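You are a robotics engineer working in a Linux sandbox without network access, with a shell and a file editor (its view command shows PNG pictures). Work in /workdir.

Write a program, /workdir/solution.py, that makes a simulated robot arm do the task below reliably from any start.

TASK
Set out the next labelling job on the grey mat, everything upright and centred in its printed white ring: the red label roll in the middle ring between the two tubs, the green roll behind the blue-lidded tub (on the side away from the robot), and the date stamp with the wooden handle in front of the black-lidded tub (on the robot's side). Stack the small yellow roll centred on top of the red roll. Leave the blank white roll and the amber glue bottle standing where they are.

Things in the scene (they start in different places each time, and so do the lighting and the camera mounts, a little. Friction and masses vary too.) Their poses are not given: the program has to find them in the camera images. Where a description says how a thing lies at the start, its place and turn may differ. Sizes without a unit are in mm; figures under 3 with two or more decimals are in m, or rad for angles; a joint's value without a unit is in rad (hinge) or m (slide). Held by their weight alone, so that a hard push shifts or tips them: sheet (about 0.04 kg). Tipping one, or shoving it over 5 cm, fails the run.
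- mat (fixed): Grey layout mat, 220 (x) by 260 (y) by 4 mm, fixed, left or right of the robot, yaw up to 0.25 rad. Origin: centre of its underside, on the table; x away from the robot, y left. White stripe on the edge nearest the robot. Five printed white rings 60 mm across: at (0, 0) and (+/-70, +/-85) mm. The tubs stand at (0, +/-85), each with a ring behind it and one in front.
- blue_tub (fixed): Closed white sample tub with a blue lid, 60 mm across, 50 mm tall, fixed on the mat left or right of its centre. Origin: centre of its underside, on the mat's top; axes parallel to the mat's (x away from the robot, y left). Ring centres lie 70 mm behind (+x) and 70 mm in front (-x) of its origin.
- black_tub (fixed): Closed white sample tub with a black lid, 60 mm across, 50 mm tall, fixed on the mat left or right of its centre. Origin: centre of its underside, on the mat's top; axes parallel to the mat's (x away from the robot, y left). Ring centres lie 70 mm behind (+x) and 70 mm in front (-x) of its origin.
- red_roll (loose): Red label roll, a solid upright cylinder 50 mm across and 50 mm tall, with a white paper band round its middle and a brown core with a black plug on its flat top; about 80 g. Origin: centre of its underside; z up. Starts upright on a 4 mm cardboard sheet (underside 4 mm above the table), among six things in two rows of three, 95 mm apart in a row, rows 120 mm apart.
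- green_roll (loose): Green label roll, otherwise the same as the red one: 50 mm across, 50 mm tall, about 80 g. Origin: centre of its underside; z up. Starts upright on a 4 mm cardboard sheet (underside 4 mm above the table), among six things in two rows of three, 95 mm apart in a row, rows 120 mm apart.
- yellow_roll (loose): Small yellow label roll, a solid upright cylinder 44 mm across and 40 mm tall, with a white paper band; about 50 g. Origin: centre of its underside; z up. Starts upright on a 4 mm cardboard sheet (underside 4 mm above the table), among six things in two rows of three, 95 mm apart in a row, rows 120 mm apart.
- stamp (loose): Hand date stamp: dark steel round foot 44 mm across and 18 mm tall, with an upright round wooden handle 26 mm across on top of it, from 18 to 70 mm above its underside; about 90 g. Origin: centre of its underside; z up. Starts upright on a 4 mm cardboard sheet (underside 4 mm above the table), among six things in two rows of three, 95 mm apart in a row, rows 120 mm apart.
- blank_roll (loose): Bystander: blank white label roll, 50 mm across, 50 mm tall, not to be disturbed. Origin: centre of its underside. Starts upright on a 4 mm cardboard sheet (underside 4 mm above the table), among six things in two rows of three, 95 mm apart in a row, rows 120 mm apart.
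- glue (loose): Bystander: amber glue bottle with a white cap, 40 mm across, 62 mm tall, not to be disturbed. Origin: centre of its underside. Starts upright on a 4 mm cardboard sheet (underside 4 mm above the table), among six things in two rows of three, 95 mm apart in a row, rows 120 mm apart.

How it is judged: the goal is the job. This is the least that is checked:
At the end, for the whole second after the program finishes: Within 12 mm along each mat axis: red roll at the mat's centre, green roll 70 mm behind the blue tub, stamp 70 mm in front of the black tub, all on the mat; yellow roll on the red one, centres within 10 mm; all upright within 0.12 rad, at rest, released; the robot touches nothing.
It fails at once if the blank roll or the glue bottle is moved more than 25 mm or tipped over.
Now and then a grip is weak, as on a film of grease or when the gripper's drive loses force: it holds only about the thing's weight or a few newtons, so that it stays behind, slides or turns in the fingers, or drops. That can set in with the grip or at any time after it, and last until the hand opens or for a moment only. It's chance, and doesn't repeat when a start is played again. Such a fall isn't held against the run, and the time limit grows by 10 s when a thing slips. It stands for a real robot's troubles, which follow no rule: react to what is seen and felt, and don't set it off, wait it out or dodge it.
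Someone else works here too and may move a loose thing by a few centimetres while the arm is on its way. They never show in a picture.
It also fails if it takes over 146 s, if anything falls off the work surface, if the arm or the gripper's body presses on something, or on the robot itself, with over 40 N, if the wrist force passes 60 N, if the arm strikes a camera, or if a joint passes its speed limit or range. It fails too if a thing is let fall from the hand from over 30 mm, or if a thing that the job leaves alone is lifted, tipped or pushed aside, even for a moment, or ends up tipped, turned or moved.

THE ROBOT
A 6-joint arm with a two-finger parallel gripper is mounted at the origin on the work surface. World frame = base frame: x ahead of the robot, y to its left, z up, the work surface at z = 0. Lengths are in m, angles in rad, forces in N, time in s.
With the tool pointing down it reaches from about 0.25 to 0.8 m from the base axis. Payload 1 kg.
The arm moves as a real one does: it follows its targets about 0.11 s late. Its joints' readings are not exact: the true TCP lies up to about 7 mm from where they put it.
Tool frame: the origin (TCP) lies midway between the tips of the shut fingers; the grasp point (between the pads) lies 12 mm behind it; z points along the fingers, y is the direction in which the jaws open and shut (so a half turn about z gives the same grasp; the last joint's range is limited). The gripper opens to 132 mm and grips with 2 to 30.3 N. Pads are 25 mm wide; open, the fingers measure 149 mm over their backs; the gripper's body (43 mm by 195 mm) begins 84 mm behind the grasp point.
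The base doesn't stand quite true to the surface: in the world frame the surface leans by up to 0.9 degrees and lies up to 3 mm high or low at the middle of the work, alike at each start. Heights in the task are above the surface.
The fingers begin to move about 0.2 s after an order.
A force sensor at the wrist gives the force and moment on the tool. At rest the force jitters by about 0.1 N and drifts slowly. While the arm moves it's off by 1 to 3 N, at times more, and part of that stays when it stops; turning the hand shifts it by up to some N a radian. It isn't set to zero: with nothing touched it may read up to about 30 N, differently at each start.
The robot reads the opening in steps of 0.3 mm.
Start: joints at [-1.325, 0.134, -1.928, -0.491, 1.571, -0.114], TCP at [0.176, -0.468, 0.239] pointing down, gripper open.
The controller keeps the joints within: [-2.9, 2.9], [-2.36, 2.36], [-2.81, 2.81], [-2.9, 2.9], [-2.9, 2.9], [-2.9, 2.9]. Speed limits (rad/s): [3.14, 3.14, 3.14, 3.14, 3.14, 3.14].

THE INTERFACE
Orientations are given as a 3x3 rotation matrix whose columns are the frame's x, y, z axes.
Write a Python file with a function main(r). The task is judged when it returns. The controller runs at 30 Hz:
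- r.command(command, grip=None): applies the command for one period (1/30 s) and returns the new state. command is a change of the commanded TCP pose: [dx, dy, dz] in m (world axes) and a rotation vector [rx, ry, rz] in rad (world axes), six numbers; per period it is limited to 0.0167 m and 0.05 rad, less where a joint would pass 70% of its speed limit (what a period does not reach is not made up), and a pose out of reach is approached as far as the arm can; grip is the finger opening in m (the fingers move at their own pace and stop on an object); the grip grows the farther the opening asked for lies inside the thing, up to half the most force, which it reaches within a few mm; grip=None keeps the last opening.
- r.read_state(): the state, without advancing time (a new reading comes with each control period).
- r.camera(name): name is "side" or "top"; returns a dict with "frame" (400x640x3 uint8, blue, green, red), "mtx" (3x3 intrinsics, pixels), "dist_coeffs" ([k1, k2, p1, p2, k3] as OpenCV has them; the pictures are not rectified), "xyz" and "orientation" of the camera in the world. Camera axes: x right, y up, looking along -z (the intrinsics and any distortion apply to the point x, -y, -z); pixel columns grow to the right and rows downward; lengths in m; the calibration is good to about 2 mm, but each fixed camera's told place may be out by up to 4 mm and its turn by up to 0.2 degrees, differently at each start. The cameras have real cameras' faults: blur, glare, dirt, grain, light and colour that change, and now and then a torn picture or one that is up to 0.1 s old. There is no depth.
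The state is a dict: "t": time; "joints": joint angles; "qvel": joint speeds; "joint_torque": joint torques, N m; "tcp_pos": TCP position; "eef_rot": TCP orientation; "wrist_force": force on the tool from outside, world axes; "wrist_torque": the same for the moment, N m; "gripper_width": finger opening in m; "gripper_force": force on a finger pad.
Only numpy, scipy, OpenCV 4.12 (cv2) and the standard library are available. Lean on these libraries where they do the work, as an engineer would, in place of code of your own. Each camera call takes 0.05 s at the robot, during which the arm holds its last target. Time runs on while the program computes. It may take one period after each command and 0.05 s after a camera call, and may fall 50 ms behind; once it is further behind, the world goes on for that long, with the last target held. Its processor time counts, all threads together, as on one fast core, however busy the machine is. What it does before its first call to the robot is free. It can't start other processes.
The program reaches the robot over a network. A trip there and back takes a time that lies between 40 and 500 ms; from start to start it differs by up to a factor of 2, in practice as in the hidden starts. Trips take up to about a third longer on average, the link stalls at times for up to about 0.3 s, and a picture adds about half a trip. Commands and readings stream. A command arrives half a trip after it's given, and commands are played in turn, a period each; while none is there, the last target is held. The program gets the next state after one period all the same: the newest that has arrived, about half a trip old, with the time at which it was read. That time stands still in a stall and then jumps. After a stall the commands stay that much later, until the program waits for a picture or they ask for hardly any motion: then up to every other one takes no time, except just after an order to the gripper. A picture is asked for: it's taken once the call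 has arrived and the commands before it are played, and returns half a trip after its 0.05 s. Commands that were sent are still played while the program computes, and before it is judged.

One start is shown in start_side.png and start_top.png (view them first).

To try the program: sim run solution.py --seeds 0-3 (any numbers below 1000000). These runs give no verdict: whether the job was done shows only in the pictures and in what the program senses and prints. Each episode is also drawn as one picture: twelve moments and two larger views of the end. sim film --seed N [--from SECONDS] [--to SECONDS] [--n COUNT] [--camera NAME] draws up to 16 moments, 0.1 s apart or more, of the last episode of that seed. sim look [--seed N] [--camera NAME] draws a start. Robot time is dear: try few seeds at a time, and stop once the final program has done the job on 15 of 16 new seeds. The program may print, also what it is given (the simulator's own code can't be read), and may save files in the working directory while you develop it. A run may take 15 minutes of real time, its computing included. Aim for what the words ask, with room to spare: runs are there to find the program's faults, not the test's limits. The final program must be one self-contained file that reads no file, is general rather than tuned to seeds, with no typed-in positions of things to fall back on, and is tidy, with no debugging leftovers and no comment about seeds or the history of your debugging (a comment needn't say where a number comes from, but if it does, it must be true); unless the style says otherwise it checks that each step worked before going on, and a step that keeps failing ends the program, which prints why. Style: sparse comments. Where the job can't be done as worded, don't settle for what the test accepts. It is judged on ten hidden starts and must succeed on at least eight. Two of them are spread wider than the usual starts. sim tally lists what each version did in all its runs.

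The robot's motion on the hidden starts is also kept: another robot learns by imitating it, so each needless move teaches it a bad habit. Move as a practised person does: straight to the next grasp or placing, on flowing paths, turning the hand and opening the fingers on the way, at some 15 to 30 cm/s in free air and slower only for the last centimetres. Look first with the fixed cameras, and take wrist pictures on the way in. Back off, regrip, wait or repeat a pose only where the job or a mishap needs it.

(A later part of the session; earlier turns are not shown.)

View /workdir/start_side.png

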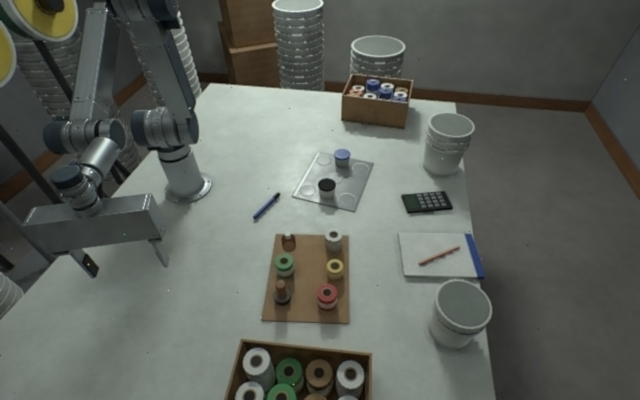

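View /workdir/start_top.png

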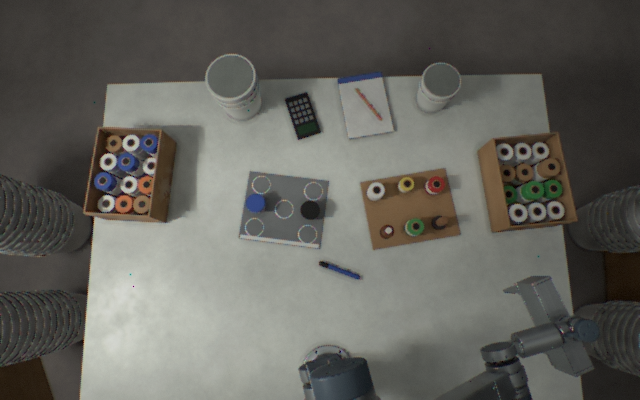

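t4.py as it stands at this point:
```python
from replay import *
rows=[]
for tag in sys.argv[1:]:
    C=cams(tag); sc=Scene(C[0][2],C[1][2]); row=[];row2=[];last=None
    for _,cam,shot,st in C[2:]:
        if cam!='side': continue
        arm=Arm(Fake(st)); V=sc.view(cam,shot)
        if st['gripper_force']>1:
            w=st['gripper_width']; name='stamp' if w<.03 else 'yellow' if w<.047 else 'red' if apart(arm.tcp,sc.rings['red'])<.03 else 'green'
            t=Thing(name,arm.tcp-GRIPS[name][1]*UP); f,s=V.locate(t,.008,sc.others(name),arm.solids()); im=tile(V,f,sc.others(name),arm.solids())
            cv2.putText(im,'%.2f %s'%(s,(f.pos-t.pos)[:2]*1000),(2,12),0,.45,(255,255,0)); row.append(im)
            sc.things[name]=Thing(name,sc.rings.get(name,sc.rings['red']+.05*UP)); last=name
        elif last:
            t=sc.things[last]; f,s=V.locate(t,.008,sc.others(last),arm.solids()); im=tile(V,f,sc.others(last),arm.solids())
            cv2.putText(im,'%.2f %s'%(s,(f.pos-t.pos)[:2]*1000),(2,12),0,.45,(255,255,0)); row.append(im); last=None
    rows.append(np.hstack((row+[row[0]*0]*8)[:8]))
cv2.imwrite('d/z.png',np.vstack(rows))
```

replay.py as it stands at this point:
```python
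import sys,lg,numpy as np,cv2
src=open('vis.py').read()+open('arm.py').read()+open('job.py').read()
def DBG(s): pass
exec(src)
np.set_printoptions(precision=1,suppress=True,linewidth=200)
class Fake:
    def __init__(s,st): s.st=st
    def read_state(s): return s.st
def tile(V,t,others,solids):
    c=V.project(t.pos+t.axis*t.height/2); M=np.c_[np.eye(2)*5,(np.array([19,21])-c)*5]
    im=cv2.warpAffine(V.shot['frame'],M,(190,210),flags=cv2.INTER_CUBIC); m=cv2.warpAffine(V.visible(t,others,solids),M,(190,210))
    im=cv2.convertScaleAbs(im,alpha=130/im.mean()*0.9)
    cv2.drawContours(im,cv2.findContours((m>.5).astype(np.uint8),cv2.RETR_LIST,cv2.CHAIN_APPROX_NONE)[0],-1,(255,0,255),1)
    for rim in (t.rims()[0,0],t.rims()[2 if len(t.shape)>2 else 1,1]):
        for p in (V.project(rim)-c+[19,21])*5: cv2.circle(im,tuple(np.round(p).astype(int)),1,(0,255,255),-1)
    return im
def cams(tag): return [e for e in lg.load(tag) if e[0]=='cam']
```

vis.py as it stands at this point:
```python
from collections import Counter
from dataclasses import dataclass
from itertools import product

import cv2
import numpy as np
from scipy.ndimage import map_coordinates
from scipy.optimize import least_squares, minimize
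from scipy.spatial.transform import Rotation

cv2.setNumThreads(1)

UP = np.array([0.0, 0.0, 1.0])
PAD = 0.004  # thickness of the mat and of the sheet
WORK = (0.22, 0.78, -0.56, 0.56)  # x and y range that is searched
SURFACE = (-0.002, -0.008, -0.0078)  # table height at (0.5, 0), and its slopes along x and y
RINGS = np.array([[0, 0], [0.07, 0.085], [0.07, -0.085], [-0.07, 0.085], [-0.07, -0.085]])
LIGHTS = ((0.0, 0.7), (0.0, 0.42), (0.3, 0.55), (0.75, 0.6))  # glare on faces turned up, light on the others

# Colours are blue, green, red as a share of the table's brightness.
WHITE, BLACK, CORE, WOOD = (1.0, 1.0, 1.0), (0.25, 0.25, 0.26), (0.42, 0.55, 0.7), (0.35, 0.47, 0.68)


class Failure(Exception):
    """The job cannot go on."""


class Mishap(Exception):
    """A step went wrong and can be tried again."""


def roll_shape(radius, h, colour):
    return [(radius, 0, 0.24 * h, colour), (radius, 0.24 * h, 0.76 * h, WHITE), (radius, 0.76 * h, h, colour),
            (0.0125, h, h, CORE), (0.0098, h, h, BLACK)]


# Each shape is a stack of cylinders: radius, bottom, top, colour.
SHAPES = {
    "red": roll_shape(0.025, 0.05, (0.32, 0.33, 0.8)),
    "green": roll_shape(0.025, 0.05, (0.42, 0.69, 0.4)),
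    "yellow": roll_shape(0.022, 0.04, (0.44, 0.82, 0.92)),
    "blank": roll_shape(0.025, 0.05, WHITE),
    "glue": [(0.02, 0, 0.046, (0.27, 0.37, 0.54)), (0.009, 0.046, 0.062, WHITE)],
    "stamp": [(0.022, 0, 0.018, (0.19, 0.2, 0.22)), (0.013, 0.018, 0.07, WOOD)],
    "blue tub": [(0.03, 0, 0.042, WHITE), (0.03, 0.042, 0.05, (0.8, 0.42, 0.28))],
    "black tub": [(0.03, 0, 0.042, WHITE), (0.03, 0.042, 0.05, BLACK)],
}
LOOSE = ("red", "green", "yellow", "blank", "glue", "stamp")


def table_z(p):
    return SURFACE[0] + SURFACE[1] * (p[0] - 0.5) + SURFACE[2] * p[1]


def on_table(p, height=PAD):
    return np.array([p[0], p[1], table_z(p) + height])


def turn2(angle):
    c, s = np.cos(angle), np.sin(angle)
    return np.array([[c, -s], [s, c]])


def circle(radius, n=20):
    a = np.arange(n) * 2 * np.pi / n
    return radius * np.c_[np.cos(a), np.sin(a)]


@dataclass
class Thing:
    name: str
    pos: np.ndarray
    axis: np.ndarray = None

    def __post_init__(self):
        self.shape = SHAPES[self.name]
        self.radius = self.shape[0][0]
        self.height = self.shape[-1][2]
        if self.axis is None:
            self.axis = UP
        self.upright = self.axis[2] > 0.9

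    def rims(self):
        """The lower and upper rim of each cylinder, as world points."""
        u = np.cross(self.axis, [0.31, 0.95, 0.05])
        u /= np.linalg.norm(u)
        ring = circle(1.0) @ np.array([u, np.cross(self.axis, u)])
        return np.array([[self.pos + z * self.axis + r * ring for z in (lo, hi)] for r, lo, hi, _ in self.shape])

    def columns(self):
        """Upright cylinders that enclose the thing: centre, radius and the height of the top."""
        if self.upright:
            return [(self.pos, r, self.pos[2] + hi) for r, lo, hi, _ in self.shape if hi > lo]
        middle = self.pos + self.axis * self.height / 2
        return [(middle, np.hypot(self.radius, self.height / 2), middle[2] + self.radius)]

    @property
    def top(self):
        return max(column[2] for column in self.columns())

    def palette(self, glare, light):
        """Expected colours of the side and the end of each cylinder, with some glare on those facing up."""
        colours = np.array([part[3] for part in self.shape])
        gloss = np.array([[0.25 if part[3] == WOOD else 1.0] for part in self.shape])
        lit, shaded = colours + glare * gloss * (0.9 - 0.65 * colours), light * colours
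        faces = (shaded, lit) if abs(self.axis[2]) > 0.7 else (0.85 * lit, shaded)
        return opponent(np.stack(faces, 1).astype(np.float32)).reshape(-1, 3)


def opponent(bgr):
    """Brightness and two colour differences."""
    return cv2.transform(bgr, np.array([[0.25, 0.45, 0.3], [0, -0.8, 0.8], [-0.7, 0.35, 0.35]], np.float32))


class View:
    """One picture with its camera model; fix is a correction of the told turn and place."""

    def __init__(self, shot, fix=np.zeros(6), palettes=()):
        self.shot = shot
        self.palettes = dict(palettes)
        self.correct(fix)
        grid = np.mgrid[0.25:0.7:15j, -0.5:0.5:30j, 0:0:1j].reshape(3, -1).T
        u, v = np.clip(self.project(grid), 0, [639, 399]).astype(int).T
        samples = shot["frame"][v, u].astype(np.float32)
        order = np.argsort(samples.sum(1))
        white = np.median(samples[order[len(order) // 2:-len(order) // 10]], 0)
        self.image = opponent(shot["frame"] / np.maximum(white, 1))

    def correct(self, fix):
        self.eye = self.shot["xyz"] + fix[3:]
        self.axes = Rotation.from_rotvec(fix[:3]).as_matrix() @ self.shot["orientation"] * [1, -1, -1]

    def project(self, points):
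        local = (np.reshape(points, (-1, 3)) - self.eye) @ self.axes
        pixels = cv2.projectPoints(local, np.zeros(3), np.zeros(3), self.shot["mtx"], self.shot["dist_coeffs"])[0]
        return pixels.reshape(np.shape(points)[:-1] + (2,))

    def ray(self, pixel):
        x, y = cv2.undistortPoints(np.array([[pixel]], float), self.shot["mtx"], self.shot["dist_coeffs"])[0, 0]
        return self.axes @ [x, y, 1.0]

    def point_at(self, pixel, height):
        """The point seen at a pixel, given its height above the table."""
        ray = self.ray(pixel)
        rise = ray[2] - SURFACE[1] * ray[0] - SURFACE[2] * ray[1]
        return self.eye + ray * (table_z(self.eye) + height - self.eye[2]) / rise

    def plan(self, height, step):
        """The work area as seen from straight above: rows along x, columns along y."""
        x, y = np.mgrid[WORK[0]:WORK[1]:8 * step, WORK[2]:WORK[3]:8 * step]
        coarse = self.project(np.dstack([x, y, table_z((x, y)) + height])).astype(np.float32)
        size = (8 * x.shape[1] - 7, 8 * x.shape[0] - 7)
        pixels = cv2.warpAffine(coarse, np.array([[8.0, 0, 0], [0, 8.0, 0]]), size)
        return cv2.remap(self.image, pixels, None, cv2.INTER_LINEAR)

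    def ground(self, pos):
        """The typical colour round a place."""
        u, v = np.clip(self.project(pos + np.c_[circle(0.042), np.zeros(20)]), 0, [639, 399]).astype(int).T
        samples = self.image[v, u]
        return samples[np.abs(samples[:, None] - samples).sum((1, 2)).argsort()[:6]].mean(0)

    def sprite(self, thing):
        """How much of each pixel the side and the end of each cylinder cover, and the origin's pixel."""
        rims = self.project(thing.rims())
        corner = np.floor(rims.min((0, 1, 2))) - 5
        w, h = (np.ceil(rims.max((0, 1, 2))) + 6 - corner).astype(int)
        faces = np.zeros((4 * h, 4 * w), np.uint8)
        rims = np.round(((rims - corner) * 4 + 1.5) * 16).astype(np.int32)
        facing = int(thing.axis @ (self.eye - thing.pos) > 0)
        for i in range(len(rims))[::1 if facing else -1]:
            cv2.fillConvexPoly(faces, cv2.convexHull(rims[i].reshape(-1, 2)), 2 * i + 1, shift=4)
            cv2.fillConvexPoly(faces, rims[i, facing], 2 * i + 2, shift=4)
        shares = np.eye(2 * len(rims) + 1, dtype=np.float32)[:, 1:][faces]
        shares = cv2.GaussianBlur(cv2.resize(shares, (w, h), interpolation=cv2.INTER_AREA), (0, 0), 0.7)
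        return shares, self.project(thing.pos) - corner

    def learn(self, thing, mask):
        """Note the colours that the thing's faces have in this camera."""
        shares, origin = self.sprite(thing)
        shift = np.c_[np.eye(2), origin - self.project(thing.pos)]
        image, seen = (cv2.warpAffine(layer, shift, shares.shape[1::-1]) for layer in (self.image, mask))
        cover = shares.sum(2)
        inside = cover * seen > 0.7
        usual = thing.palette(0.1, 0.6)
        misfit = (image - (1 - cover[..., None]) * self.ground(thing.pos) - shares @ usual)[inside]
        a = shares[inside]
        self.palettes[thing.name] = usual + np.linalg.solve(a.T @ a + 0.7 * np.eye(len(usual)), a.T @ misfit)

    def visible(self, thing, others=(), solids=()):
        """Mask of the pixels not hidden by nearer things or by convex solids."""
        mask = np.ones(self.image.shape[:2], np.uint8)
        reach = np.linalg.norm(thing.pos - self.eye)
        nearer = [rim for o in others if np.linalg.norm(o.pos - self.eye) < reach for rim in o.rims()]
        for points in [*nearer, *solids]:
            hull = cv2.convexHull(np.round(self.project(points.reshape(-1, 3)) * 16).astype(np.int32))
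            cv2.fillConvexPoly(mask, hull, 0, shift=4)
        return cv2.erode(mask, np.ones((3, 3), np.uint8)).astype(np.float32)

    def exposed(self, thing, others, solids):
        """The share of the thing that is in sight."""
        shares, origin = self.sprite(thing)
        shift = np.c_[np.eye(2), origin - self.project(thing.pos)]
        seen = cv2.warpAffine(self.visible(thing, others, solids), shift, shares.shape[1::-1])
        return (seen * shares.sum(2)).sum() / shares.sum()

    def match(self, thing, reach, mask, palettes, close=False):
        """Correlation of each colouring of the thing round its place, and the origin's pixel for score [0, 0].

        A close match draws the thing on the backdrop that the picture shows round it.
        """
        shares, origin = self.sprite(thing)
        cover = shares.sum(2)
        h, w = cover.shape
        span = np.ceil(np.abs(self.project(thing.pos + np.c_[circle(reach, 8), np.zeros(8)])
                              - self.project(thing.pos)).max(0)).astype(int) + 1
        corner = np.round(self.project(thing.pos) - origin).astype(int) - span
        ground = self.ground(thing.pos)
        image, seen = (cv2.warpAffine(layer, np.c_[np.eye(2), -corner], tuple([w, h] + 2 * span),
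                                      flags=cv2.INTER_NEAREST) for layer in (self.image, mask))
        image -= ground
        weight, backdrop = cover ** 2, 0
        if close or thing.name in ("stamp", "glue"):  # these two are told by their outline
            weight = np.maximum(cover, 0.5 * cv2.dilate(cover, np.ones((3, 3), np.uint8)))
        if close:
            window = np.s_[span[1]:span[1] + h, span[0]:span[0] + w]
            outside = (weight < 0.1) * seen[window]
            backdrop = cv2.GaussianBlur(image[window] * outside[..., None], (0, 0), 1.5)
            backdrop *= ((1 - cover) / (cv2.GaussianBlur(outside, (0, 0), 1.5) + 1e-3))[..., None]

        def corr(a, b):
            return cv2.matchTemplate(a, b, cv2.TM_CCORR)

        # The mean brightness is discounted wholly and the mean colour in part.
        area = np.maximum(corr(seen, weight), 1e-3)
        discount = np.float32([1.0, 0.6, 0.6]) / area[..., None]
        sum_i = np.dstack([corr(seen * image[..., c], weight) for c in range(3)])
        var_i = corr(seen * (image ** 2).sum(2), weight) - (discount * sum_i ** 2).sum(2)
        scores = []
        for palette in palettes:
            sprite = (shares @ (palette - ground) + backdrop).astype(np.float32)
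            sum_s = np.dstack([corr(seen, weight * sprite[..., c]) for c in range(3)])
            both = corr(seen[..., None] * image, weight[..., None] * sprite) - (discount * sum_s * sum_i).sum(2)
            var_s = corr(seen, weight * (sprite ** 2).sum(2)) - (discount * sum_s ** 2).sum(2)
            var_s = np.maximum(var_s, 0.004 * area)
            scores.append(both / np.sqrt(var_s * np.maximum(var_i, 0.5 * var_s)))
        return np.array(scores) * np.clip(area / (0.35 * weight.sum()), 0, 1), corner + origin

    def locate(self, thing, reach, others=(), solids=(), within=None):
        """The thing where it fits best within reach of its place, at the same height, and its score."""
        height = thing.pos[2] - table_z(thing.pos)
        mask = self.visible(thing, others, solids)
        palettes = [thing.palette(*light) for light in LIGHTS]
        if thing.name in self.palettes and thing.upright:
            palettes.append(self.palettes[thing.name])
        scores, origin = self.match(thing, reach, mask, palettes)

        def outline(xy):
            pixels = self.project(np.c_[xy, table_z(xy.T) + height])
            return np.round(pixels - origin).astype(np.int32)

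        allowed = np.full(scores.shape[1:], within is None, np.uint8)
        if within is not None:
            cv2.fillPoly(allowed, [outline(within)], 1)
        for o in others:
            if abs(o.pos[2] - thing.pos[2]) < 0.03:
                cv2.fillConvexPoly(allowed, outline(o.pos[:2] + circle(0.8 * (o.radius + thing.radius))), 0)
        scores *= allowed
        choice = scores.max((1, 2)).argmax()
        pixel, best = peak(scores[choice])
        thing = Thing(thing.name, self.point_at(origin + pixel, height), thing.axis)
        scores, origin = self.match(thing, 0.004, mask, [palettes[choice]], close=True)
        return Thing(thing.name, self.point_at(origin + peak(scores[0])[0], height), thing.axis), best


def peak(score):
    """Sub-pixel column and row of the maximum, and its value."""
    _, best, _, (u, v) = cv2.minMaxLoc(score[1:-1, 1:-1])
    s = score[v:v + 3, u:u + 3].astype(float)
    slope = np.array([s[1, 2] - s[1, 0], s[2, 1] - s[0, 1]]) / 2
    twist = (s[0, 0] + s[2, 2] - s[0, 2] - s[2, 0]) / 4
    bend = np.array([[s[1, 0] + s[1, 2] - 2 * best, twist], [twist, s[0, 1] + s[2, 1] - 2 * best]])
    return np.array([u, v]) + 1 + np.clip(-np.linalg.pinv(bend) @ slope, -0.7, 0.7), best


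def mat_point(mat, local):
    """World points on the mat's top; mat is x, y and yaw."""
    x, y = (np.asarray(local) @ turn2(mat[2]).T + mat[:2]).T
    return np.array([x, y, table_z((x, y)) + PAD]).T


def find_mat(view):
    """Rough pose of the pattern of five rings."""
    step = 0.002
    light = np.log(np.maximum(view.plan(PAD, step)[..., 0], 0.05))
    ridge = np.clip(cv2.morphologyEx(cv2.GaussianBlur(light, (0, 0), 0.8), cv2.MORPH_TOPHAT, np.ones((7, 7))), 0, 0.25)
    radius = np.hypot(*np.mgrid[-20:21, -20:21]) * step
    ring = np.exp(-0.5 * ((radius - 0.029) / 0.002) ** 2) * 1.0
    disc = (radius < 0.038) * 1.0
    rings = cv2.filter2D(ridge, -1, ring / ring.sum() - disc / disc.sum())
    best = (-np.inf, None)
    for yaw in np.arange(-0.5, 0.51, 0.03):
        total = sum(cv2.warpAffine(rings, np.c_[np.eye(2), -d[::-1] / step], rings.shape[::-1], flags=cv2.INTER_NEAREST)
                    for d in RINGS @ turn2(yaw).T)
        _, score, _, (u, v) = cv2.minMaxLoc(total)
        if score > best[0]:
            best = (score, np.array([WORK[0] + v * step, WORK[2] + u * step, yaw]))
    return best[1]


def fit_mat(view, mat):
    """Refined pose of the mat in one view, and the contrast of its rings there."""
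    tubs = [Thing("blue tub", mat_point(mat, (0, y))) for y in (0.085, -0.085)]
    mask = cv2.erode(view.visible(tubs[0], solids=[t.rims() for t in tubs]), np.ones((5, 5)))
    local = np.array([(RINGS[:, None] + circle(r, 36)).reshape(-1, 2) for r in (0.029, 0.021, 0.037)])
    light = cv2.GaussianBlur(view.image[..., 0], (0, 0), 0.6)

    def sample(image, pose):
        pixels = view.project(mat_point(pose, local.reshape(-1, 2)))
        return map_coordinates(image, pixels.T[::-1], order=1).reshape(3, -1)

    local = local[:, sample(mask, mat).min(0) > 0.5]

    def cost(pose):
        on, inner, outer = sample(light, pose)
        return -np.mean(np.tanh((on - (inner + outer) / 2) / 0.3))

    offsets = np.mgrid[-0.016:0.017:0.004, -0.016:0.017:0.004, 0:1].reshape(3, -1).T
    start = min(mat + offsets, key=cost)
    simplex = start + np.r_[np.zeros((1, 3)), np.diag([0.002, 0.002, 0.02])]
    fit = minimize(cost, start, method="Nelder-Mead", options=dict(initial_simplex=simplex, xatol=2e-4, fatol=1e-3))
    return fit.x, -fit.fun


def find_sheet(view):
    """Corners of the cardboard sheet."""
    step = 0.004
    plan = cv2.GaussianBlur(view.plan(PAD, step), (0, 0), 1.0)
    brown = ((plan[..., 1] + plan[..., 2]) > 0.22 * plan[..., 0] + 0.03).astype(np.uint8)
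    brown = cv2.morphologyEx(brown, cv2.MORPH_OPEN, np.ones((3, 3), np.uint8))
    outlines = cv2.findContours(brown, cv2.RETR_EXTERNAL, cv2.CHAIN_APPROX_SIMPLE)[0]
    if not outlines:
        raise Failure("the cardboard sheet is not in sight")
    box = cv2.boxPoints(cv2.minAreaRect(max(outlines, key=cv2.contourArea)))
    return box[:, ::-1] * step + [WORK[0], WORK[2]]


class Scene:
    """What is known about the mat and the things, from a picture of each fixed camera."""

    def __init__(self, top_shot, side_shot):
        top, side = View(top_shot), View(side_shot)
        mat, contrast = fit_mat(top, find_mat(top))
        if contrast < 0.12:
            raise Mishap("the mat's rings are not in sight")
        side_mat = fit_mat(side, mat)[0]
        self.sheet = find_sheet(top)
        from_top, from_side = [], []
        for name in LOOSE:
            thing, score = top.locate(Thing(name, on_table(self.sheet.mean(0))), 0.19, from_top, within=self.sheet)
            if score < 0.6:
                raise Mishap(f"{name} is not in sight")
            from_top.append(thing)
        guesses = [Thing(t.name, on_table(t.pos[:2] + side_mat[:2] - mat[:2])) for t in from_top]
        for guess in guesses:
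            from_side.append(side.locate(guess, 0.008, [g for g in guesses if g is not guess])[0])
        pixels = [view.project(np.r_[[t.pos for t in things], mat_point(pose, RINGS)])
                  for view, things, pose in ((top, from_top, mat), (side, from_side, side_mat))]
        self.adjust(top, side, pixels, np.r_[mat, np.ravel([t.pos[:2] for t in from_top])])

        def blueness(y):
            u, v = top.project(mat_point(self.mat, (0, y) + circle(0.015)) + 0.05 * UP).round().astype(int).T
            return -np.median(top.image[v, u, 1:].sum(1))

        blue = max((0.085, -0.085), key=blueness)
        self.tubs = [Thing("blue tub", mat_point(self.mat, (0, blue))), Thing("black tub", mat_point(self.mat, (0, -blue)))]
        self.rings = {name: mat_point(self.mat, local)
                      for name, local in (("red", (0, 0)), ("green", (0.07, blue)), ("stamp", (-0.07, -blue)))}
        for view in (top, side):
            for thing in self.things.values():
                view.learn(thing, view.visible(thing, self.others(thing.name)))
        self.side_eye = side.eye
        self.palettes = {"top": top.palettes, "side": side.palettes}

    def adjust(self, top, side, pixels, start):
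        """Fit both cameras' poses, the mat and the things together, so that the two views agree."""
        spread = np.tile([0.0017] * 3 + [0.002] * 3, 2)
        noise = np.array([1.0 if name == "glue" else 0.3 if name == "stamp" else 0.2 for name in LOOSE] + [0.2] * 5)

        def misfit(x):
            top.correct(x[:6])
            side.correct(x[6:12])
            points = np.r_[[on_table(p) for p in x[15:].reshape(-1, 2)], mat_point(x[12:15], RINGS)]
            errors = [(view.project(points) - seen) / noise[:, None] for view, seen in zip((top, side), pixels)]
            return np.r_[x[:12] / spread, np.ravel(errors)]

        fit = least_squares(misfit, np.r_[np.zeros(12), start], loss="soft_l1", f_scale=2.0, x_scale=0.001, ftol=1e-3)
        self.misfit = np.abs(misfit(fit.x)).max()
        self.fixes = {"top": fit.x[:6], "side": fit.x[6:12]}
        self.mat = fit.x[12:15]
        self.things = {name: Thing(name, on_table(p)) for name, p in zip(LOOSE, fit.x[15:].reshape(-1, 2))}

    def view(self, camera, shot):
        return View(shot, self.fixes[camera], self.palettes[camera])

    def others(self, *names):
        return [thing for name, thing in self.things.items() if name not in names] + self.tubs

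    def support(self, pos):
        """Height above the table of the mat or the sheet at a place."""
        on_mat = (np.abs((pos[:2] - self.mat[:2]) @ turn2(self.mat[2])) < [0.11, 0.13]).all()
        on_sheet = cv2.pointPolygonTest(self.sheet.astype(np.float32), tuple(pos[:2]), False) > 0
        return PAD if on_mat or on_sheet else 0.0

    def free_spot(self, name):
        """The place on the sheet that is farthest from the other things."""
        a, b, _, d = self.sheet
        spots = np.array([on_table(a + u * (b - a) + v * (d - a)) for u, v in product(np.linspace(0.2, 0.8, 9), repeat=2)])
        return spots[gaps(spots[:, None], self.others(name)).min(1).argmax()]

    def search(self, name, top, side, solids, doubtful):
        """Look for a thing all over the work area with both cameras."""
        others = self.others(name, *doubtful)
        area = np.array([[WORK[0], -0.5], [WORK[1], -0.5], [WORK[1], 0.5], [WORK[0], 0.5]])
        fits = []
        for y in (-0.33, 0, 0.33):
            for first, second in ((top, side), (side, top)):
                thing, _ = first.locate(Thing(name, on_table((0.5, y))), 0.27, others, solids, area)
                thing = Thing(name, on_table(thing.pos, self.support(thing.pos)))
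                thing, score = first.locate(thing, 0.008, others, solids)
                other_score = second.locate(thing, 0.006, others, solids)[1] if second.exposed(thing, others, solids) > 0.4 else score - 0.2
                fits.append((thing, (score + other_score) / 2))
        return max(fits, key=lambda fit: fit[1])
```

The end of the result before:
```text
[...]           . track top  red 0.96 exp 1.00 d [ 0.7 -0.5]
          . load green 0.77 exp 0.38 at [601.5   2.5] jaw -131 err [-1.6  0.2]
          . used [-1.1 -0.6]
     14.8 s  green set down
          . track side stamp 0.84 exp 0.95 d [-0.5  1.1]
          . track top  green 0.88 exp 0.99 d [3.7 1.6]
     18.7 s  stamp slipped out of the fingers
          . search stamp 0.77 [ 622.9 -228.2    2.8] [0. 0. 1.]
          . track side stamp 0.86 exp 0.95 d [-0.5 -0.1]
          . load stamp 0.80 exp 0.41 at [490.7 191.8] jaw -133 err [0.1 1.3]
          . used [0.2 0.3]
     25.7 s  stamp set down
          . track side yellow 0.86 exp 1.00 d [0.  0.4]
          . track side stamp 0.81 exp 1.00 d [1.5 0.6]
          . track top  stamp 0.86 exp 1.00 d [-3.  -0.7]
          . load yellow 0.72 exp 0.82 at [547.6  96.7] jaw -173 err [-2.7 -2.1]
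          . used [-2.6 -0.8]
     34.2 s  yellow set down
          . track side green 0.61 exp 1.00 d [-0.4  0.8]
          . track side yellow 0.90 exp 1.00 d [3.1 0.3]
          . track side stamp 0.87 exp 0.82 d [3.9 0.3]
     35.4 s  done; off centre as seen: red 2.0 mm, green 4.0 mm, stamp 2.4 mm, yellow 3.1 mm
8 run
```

```bash
cd /workdir; sed -i 's/if st\[.gripper_force.\]>1:/if len(row)>=8: break\n        if st["gripper_force"]>1:/' t4.py; python3 t4.py 35013 37836 97855 00927 84885 57940
```

View /workdir/d/z.png

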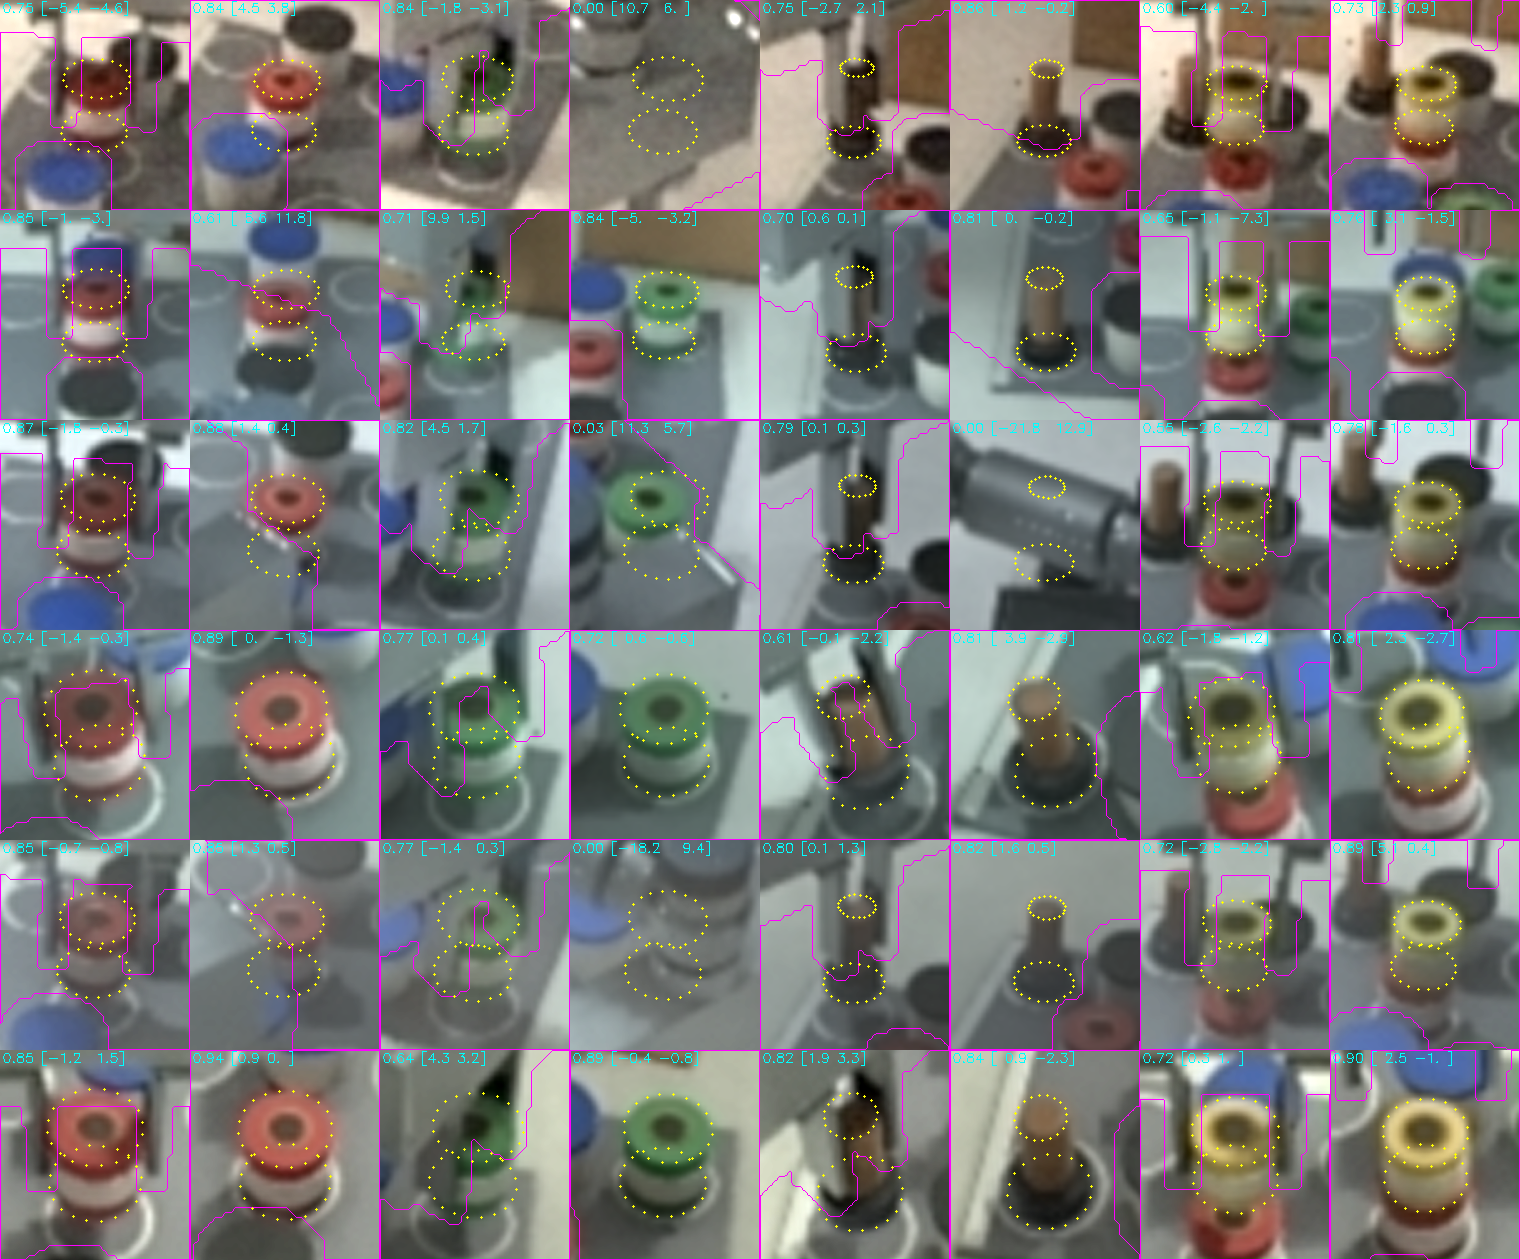

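```bash
cd /workdir; cp vis.py vis_old.py; cat > bench.py <<'E'
from replay import *
import time,glob,pickle
tags=sys.argv[1:] or [f[3:8] for f in sorted(glob.glob('d/r[0-9]*.pkl'))]
R=[];T=0;N=0
for tag in tags:
    L=lg.load(tag); C=[e for e in L if e[0]=='cam']; sc=Scene(C[0][2],C[1][2]); held=None; n=0
    for e in L:
        st=e[3]; w=st['gripper_width']
        if e[0]=='cmd':
            if held and st['gripper_force']==0:
                tg=sc.rings.get(held,sc.things['red'].pos+.05*UP)
                if apart(st['tcp_pos'],tg)<.02: 
                    sc.things[held]=Thing(held,tg)
                    if held=='yellow': n=100
                held=None
            continue
        n+=1
        if n<3: continue
        if n>102: break
        arm=Arm(Fake(st)); V=sc.view(e[1],e[2]); sol=arm.solids()
        if st['gripper_force']>1:
            held='stamp' if w<.03 else 'yellow' if w<.047 else 'red' if apart(arm.tcp,sc.rings['red'])<.03 else 'green'
            items=[(Thing(held,arm.tcp-GRIPS[held][1]*UP),'load',.03)]
        else: items=[(t,'mat' if apart(t.pos,sc.rings['red'])<.13 else 'sheet',.07) for t in sc.things.values()]
        for t,kind,reach in items:
            o=sc.others(t.name); ex=V.exposed(t,o,sol)
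            if ex<(.2 if kind=='load' else .5): continue
            t0=time.time(); f,s=V.locate(t,.006,o,sol); T+=time.time()-t0;N+=1
            ghost=Thing(t.name,t.pos+0); ghost.radius=0.02/0.8-t.radius; ghost.rims=lambda:[]
            g,s2=V.locate(t,reach,o+[ghost],sol)
            R.append((e[1],kind,t.name,s,s2,(f.pos-t.pos)[:2]*1000,tag,st['t'],ex,apart(g.pos,t.pos)))
        if n>100: break
print('ms',T/N*1000)
np.set_printoptions(precision=2)
for key in sorted({r[:3] for r in R}):
    r=[x for x in R if x[:3]==key]; s=np.array([x[3] for x in r]); f=np.array([x[4] for x in r]); d=np.array([x[5] for x in r])
    i=(s-f).argmin(); j=s.argmin()
    print('%-5s%-6s%-7s'%key,'n%3d true min %.2f p10 %.2f med %.2f | false max %.2f med %.2f | margin min %.2f p10 %.2f'%(len(r),s.min(),np.percentile(s,10),np.median(s),f.max(),np.median(f),(s-f).min(),np.percentile(s-f,10)),'rms',np.sqrt((d**2).mean(0)).round(1),r[i][6],'%.1f'%r[i][7],r[j][6],'%.1f'%r[j][7])
E
python3 bench.py > d/b0.txt &
sleep 2; python3 - <<'E'
s=open('vis.py').read()
a=s.index("    def match("); b=s.index("    def locate(")
s=s[:a]+'''    def match(self, thing, reach, mask, palettes, close=False):
        """How well each colouring of the thing explains what differs from the empty scene, round its place.

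        Returns the scores and the origin's pixel for score [0, 0]. A close match takes the thing's backdrop
        from this picture, shadows included.
        """
        shares, origin = self.sprite(thing)
        cover = shares.sum(2)
        h, w = cover.shape
        span = np.ceil(np.abs(self.project(thing.pos + np.c_[circle(reach, 8), np.zeros(8)])
                              - self.project(thing.pos)).max(0)).astype(int) + 1
        corner = np.round(self.project(thing.pos) - origin).astype(int) - span

        def cut(layer):
            return cv2.warpAffine(layer, np.c_[np.eye(2), -corner], tuple([w, h] + 2 * span), flags=cv2.INTER_NEAREST)

        def corr(a, b):
            return cv2.matchTemplate(a, b.astype(np.float32), cv2.TM_CCORR)

        def sums(layer, kernel):
            return cv2.filter2D(layer, -1, kernel, anchor=(0, 0))[:2 * span[1] + 1, :2 * span[0] + 1]

        image, seen = cut(self.image), cut(mask)
        weight = np.maximum(cover, 0.5 * cv2.dilate(cover, np.ones((3, 3), np.uint8)))
        empty = np.full_like(image, self.ground(thing.pos)) if self.empty is None else cut(self.empty)
        if close:
            outside = seen * np.pad(weight < 0.1, [(span[1],) * 2, (span[0],) * 2], constant_values=True)
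            empty += (cv2.GaussianBlur((image - empty) * outside[..., None], (0, 0), 1.5)
                      / (cv2.GaussianBlur(outside, (0, 0), 1.5)[..., None] + 1e-3))
        elif thing.name not in ("stamp", "glue"):  # those two are told by their outline
            weight = cover ** POW
        change, hidden = seen[..., None] * (image - empty), seen[..., None] * empty

        # The expected change is the sprite less what it covers. The means are discounted in part.
        area = np.maximum(sums(seen, weight), 1e-3)
        discount = DISC / area[..., None]
        sum_c, sum_e = sums(change, weight), sums(hidden, weight * cover)
        var_c = sums((change ** 2).sum(2), weight) - (discount * sum_c ** 2).sum(2)
        cov_e, var_e = sums((change * hidden).sum(2), weight * cover), sums((hidden ** 2).sum(2), weight * cover ** 2)
        scores = []
        for palette in palettes:
            sprite = shares @ palette
            weighted = weight[..., None] * sprite
            sum_s = np.dstack([corr(seen, weighted[..., c]) for c in range(3)]) - sum_e
            cov = corr(change, weighted) - cov_e - (discount * sum_s * sum_c).sum(2)
            var_s = corr(seen, (weighted * sprite).sum(2)) - 2 * corr(hidden, weighted * cover[..., None]) + var_e
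            var_s = np.maximum(var_s - (discount * sum_s ** 2).sum(2), 0.004 * area)
            scores.append(cov / np.sqrt(var_s * np.maximum(var_c, 0.6 * var_s)))
        return np.array(scores) * np.clip(area / (0.3 * weight.sum()), 0, 1), corner + origin

'''+s[b:]
s=s.replace("LIGHTS = ((0.0, 0.7), (0.0, 0.42), (0.3, 0.55), (0.75, 0.6))  # glare on faces turned up, light on the others",
"""POW=1.5; DISC=np.float32([0.8,0.5,0.5])
# Light on the faces turned up, glare on them, and light on the other faces.
LIGHTS = ((1.0, 0, 0.65), (0.9, 0, 0.4), (1.0, 0.05, 1.0), (0.55, 0, 0.5), (0.6, 0, 0.85), (1.0, 0.3, 0.55), (1.0, 0.75, 0.6))""")
s=s.replace("def palette(self, glare, light):","def palette(self, light, glare, side_light):").replace("colours + glare * gloss * (0.9 - 0.65 * colours), light * colours","light * colours + glare * gloss * (0.9 - 0.65 * colours), side_light * colours").replace("thing.palette(0.1, 0.6)","thing.palette(1.0, 0.1, 0.6)")
s=s.replace("palettes=()):\n        self.shot = shot\n","palettes=(), empty=None):\n        self.shot = shot\n        self.empty = empty\n")
s=s.replace('''    def exposed(''','''    def without(self, things):
        """The picture with the things painted out."""
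        hole = cv2.dilate((self.visible(things[0], solids=[t.rims() for t in things]) == 0).astype(np.uint8), np.ones((3, 3)))
        return opponent(cv2.inpaint(self.shot["frame"], hole, 3, cv2.INPAINT_NS) / self.white)

    def exposed(''')
s=s.replace('''        white = np.median(samples[order[len(order) // 2:-len(order) // 10]], 0)
        self.image = opponent(shot["frame"] / np.maximum(white, 1))''','''        self.white = np.maximum(np.median(samples[order[len(order) // 2:-len(order) // 10]], 0), 1)
        self.image = opponent(shot["frame"] / self.white)''')
s=s.replace("        self.side_eye =","""        self.empty = {"top": top.without(from_top), "side": side.without(list(self.things.values()))}
        self.side_eye =""").replace('top.without(from_top)','top.without(list(self.things.values()))')
s=s.replace("self.fixes[camera], self.palettes[camera])","self.fixes[camera], self.palettes[camera], self.empty[camera])")
open('vis.py','w').write(s)
E
python3 bench.py > d/b1.txt; wait; cat d/b0.txt d/b1.txt
```

```text
ms 15.048601179041414
side load  green   n 11 true min 0.62 p10 0.64 med 0.77 | false max 0.56 med 0.43 | margin min 0.08 p10 0.19 rms [3.9 2.9] 57940 14.4 28425 16.0
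side load  red     n 11 true min 0.74 p10 0.75 med 0.85 | false max 0.71 med 0.60 | margin min 0.16 p10 0.17 rms [1.9 2.5] 28425 8.1 00927 8.8
side load  stamp   n 11 true min 0.61 p10 0.70 med 0.79 | false max 0.69 med 0.47 | margin min -0.08 p10 0.23 rms [1.3 2.5] 00927 27.0 00927 27.0
side load  yellow  n 11 true min 0.55 p10 0.60 med 0.72 | false max 0.81 med 0.64 | margin min -0.22 p10 -0.08 rms [2.1 3.1] 97855 32.8 97855 32.8
side mat   green   n 31 true min 0.59 p10 0.72 med 0.84 | false max 0.82 med 0.55 | margin min -0.11 p10 0.04 rms [2.7 2.6] 00927 31.3 84885 35.1
side mat   red     n 29 true min 0.84 p10 0.85 med 0.89 | false max 0.71 med 0.59 | margin min 0.17 p10 0.23 rms [1.6 1.5] 37836 34.5 35013 11.0
side mat   stamp   n 21 true min 0.70 p10 0.81 med 0.83 | false max 0.78 med 0.68 | margin min -0.04 p10 0.05 rms [2.3 2.4] 09148 27.0 09148 27.0
side mat   yellow  n 11 true min 0.73 p10 0.76 med 0.90 | false max 0.82 med 0.78 | margin min -0.07 p10 -0.06 rms [2.4 1.5] 35013 33.7 35013 33.7
side sheet blank   n 49 true min 0.76 p10 0.88 med 0.96 | false max 0.94 med 0.65 | margin min -0.09 p10 0.03 rms [0.4 0.5] 00927 21.8 00927 21.8
side sheet glue    n 54 true min 0.71 p10 0.81 med 0.91 | false max 0.86 med 0.78 | margin min -0.08 p10 -0.00 rms [1.7 4.1] 37836 26.6 84885 10.3
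side sheet green   n 22 true min 0.70 p10 0.76 med 0.90 | false max 0.84 med 0.65 | margin min -0.03 p10 0.10 rms [0.4 0.7] 57940 10.5 09148 4.3
side sheet red     n 13 true min 0.78 p10 0.80 med 0.89 | false max 0.76 med 0.64 | margin min 0.05 p10 0.14 rms [0.4 0.9] 97855 3.4 97855 3.4
side sheet stamp   n 37 true min 0.73 p10 0.77 med 0.84 | false max 0.78 med 0.67 | margin min -0.04 p10 0.05 rms [0.8 2.2] 35013 3.1 35013 19.5
side sheet yellow  n 47 true min 0.56 p10 0.77 med 0.91 | false max 0.80 med 0.57 | margin min -0.18 p10 0.14 rms [0.4 0.4] 17314 21.2 17314 21.2
top  mat   green   n 19 true min 0.83 p10 0.87 med 0.88 | false max 0.79 med 0.74 | margin min 0.10 p10 0.11 rms [3.3 2.1] 35013 28.1 78077 24.5
top  mat   red     n 27 true min 0.89 p10 0.92 med 0.94 | false max 0.48 med 0.42 | margin min 0.47 p10 0.48 rms [1.5 1.4] 84885 19.1 09148 12.1
top  mat   stamp   n  8 true min 0.82 p10 0.83 med 0.84 | false max 0.66 med 0.51 | margin min 0.17 p10 0.21 rms [2.3 0.9] 57940 26.0 57940 26.0
top  sheet blank   n 18 true min 0.11 p10 0.43 med 0.96 | false max 0.76 med 0.54 | margin min -0.30 p10 -0.18 rms [2.4 2.8] 57940 26.0 57940 26.0
top  sheet glue    n 19 true min 0.56 p10 0.75 med 0.93 | false max 0.80 med 0.71 | margin min -0.13 p10 0.08 rms [0.7 0.8] 09148 20.1 17314 21.5
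top  sheet green   n  1 true min 0.95 p10 0.95 med 0.95 | false max 0.75 med 0.75 | margin min 0.19 p10 0.19 rms [0.  0.1] 78077 5.7 78077 5.7
top  sheet stamp   n  6 true min 0.82 p10 0.84 med 0.89 | false max 0.64 med 0.57 | margin min 0.22 p10 0.25 rms [0.8 1.6] 09148 12.1 84885 10.6
top  sheet yellow  n 12 true min 0.48 p10 0.69 med 0.94 | false max 0.67 med 0.53 | margin min -0.07 p10 0.16 rms [0.5 0.5] 17314 21.5 17314 21.5
ms 28.665330165471786
side load  green   n 11 true min 0.82 p10 0.84 med 0.88 | false max 0.88 med 0.71 | margin min 0.06 p10 0.07 rms [2.7 2.1] 00927 17.6 84885 13.6
side load  red     n 11 true min 0.84 p10 0.91 med 0.93 | false max 0.87 med 0.78 | margin min 0.06 p10 0.06 rms [1.2 2.4] 35013 7.0 00927 8.8
side load  stamp   n 11 true min 0.89 p10 0.92 med 0.95 | false max 0.90 med 0.80 | margin min 0.02 p10 0.12 rms [1.2 3.5] 00927 27.0 37836 30.3
side load  yellow  n 11 true min 0.87 p10 0.87 med 0.91 | false max 0.86 med 0.76 | margin min 0.04 p10 0.10 rms [2.5 1.9] 57940 29.3 00927 35.4
side mat   green   n 31 true min 0.82 p10 0.85 med 0.90 | false max 0.80 med 0.72 | margin min 0.06 p10 0.13 rms [2.9 2.8] 84885 35.1 84885 35.1
side mat   red     n 29 true min 0.88 p10 0.89 med 0.93 | false max 0.80 med 0.69 | margin min 0.13 p10 0.16 rms [1.9 1.5] 09148 27.0 35013 11.0
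side mat   stamp   n 21 true min 0.87 p10 0.88 med 0.91 | false max 0.88 med 0.76 | margin min 0.02 p10 0.09 rms [2.9 3.4] 28425 36.1 84885 29.0
side mat   yellow  n 11 true min 0.85 p10 0.87 med 0.92 | false max 0.83 med 0.73 | margin min 0.04 p10 0.10 rms [2.6 1.4] 37836 41.0 37836 41.0
side sheet blank   n 49 true min 0.57 p10 0.86 med 0.94 | false max 0.93 med 0.61 | margin min -0.16 p10 0.18 rms [0.6 0.7] 35013 18.1 35013 18.1
side sheet glue    n 54 true min 0.78 p10 0.85 med 0.92 | false max 0.89 med 0.58 | margin min 0.05 p10 0.09 rms [0.6 2.7] 28425 29.9 37836 23.4
side sheet green   n 22 true min 0.82 p10 0.84 med 0.91 | false max 0.77 med 0.64 | margin min 0.10 p10 0.14 rms [0.8 1. ] 00927 13.0 78077 5.9
side sheet red     n 13 true min 0.84 p10 0.86 med 0.93 | false max 0.67 med 0.51 | margin min 0.25 p10 0.29 rms [0.4 0.9] 97855 3.4 00927 4.5
side sheet stamp   n 37 true min 0.76 p10 0.81 med 0.93 | false max 0.87 med 0.64 | margin min 0.06 p10 0.10 rms [0.8 1.3] 28425 4.0 37836 11.0
side sheet yellow  n 47 true min 0.59 p10 0.76 med 0.93 | false max 0.85 med 0.61 | margin min -0.07 p10 0.13 rms [0.4 0.7] 17314 21.2 84885 10.3
top  mat   green   n 19 true min 0.84 p10 0.87 med 0.90 | false max 0.76 med 0.63 | margin min 0.11 p10 0.17 rms [3.  2.1] 37836 34.7 78077 24.5
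top  mat   red     n 27 true min 0.92 p10 0.93 med 0.95 | false max 0.68 med 0.59 | margin min 0.23 p10 0.30 rms [1.4 1.4] 09148 12.1 09148 12.1
top  mat   stamp   n  8 true min 0.83 p10 0.85 med 0.88 | false max 0.67 med 0.55 | margin min 0.16 p10 0.23 rms [2.6 2.2] 09148 27.3 09148 27.3
top  sheet blank   n 18 true min 0.56 p10 0.73 med 0.96 | false max 0.94 med 0.58 | margin min -0.20 p10 -0.14 rms [5.3 3. ] 57940 26.0 84885 19.1
top  sheet glue    n 19 true min 0.67 p10 0.86 med 0.92 | false max 0.85 med 0.54 | margin min -0.18 p10 0.16 rms [0.6 2.2] 17314 21.5 17314 21.5
top  sheet green   n  1 true min 0.93 p10 0.93 med 0.93 | false max 0.70 med 0.70 | margin min 0.23 p10 0.23 rms [0.1 0.3] 78077 5.7 78077 5.7
top  sheet stamp   n  6 true min 0.89 p10 0.90 med 0.92 | false max 0.72 med 0.66 | margin min 0.21 p10 0.22 rms [0.4 0.9] 78077 5.7 09148 12.1
top  sheet yellow  n 12 true min 0.66 p10 0.70 med 0.92 | false max 0.75 med 0.59 | margin min -0.06 p10 0.01 rms [0.5 0.3] 84885 16.8 17314 21.5
```

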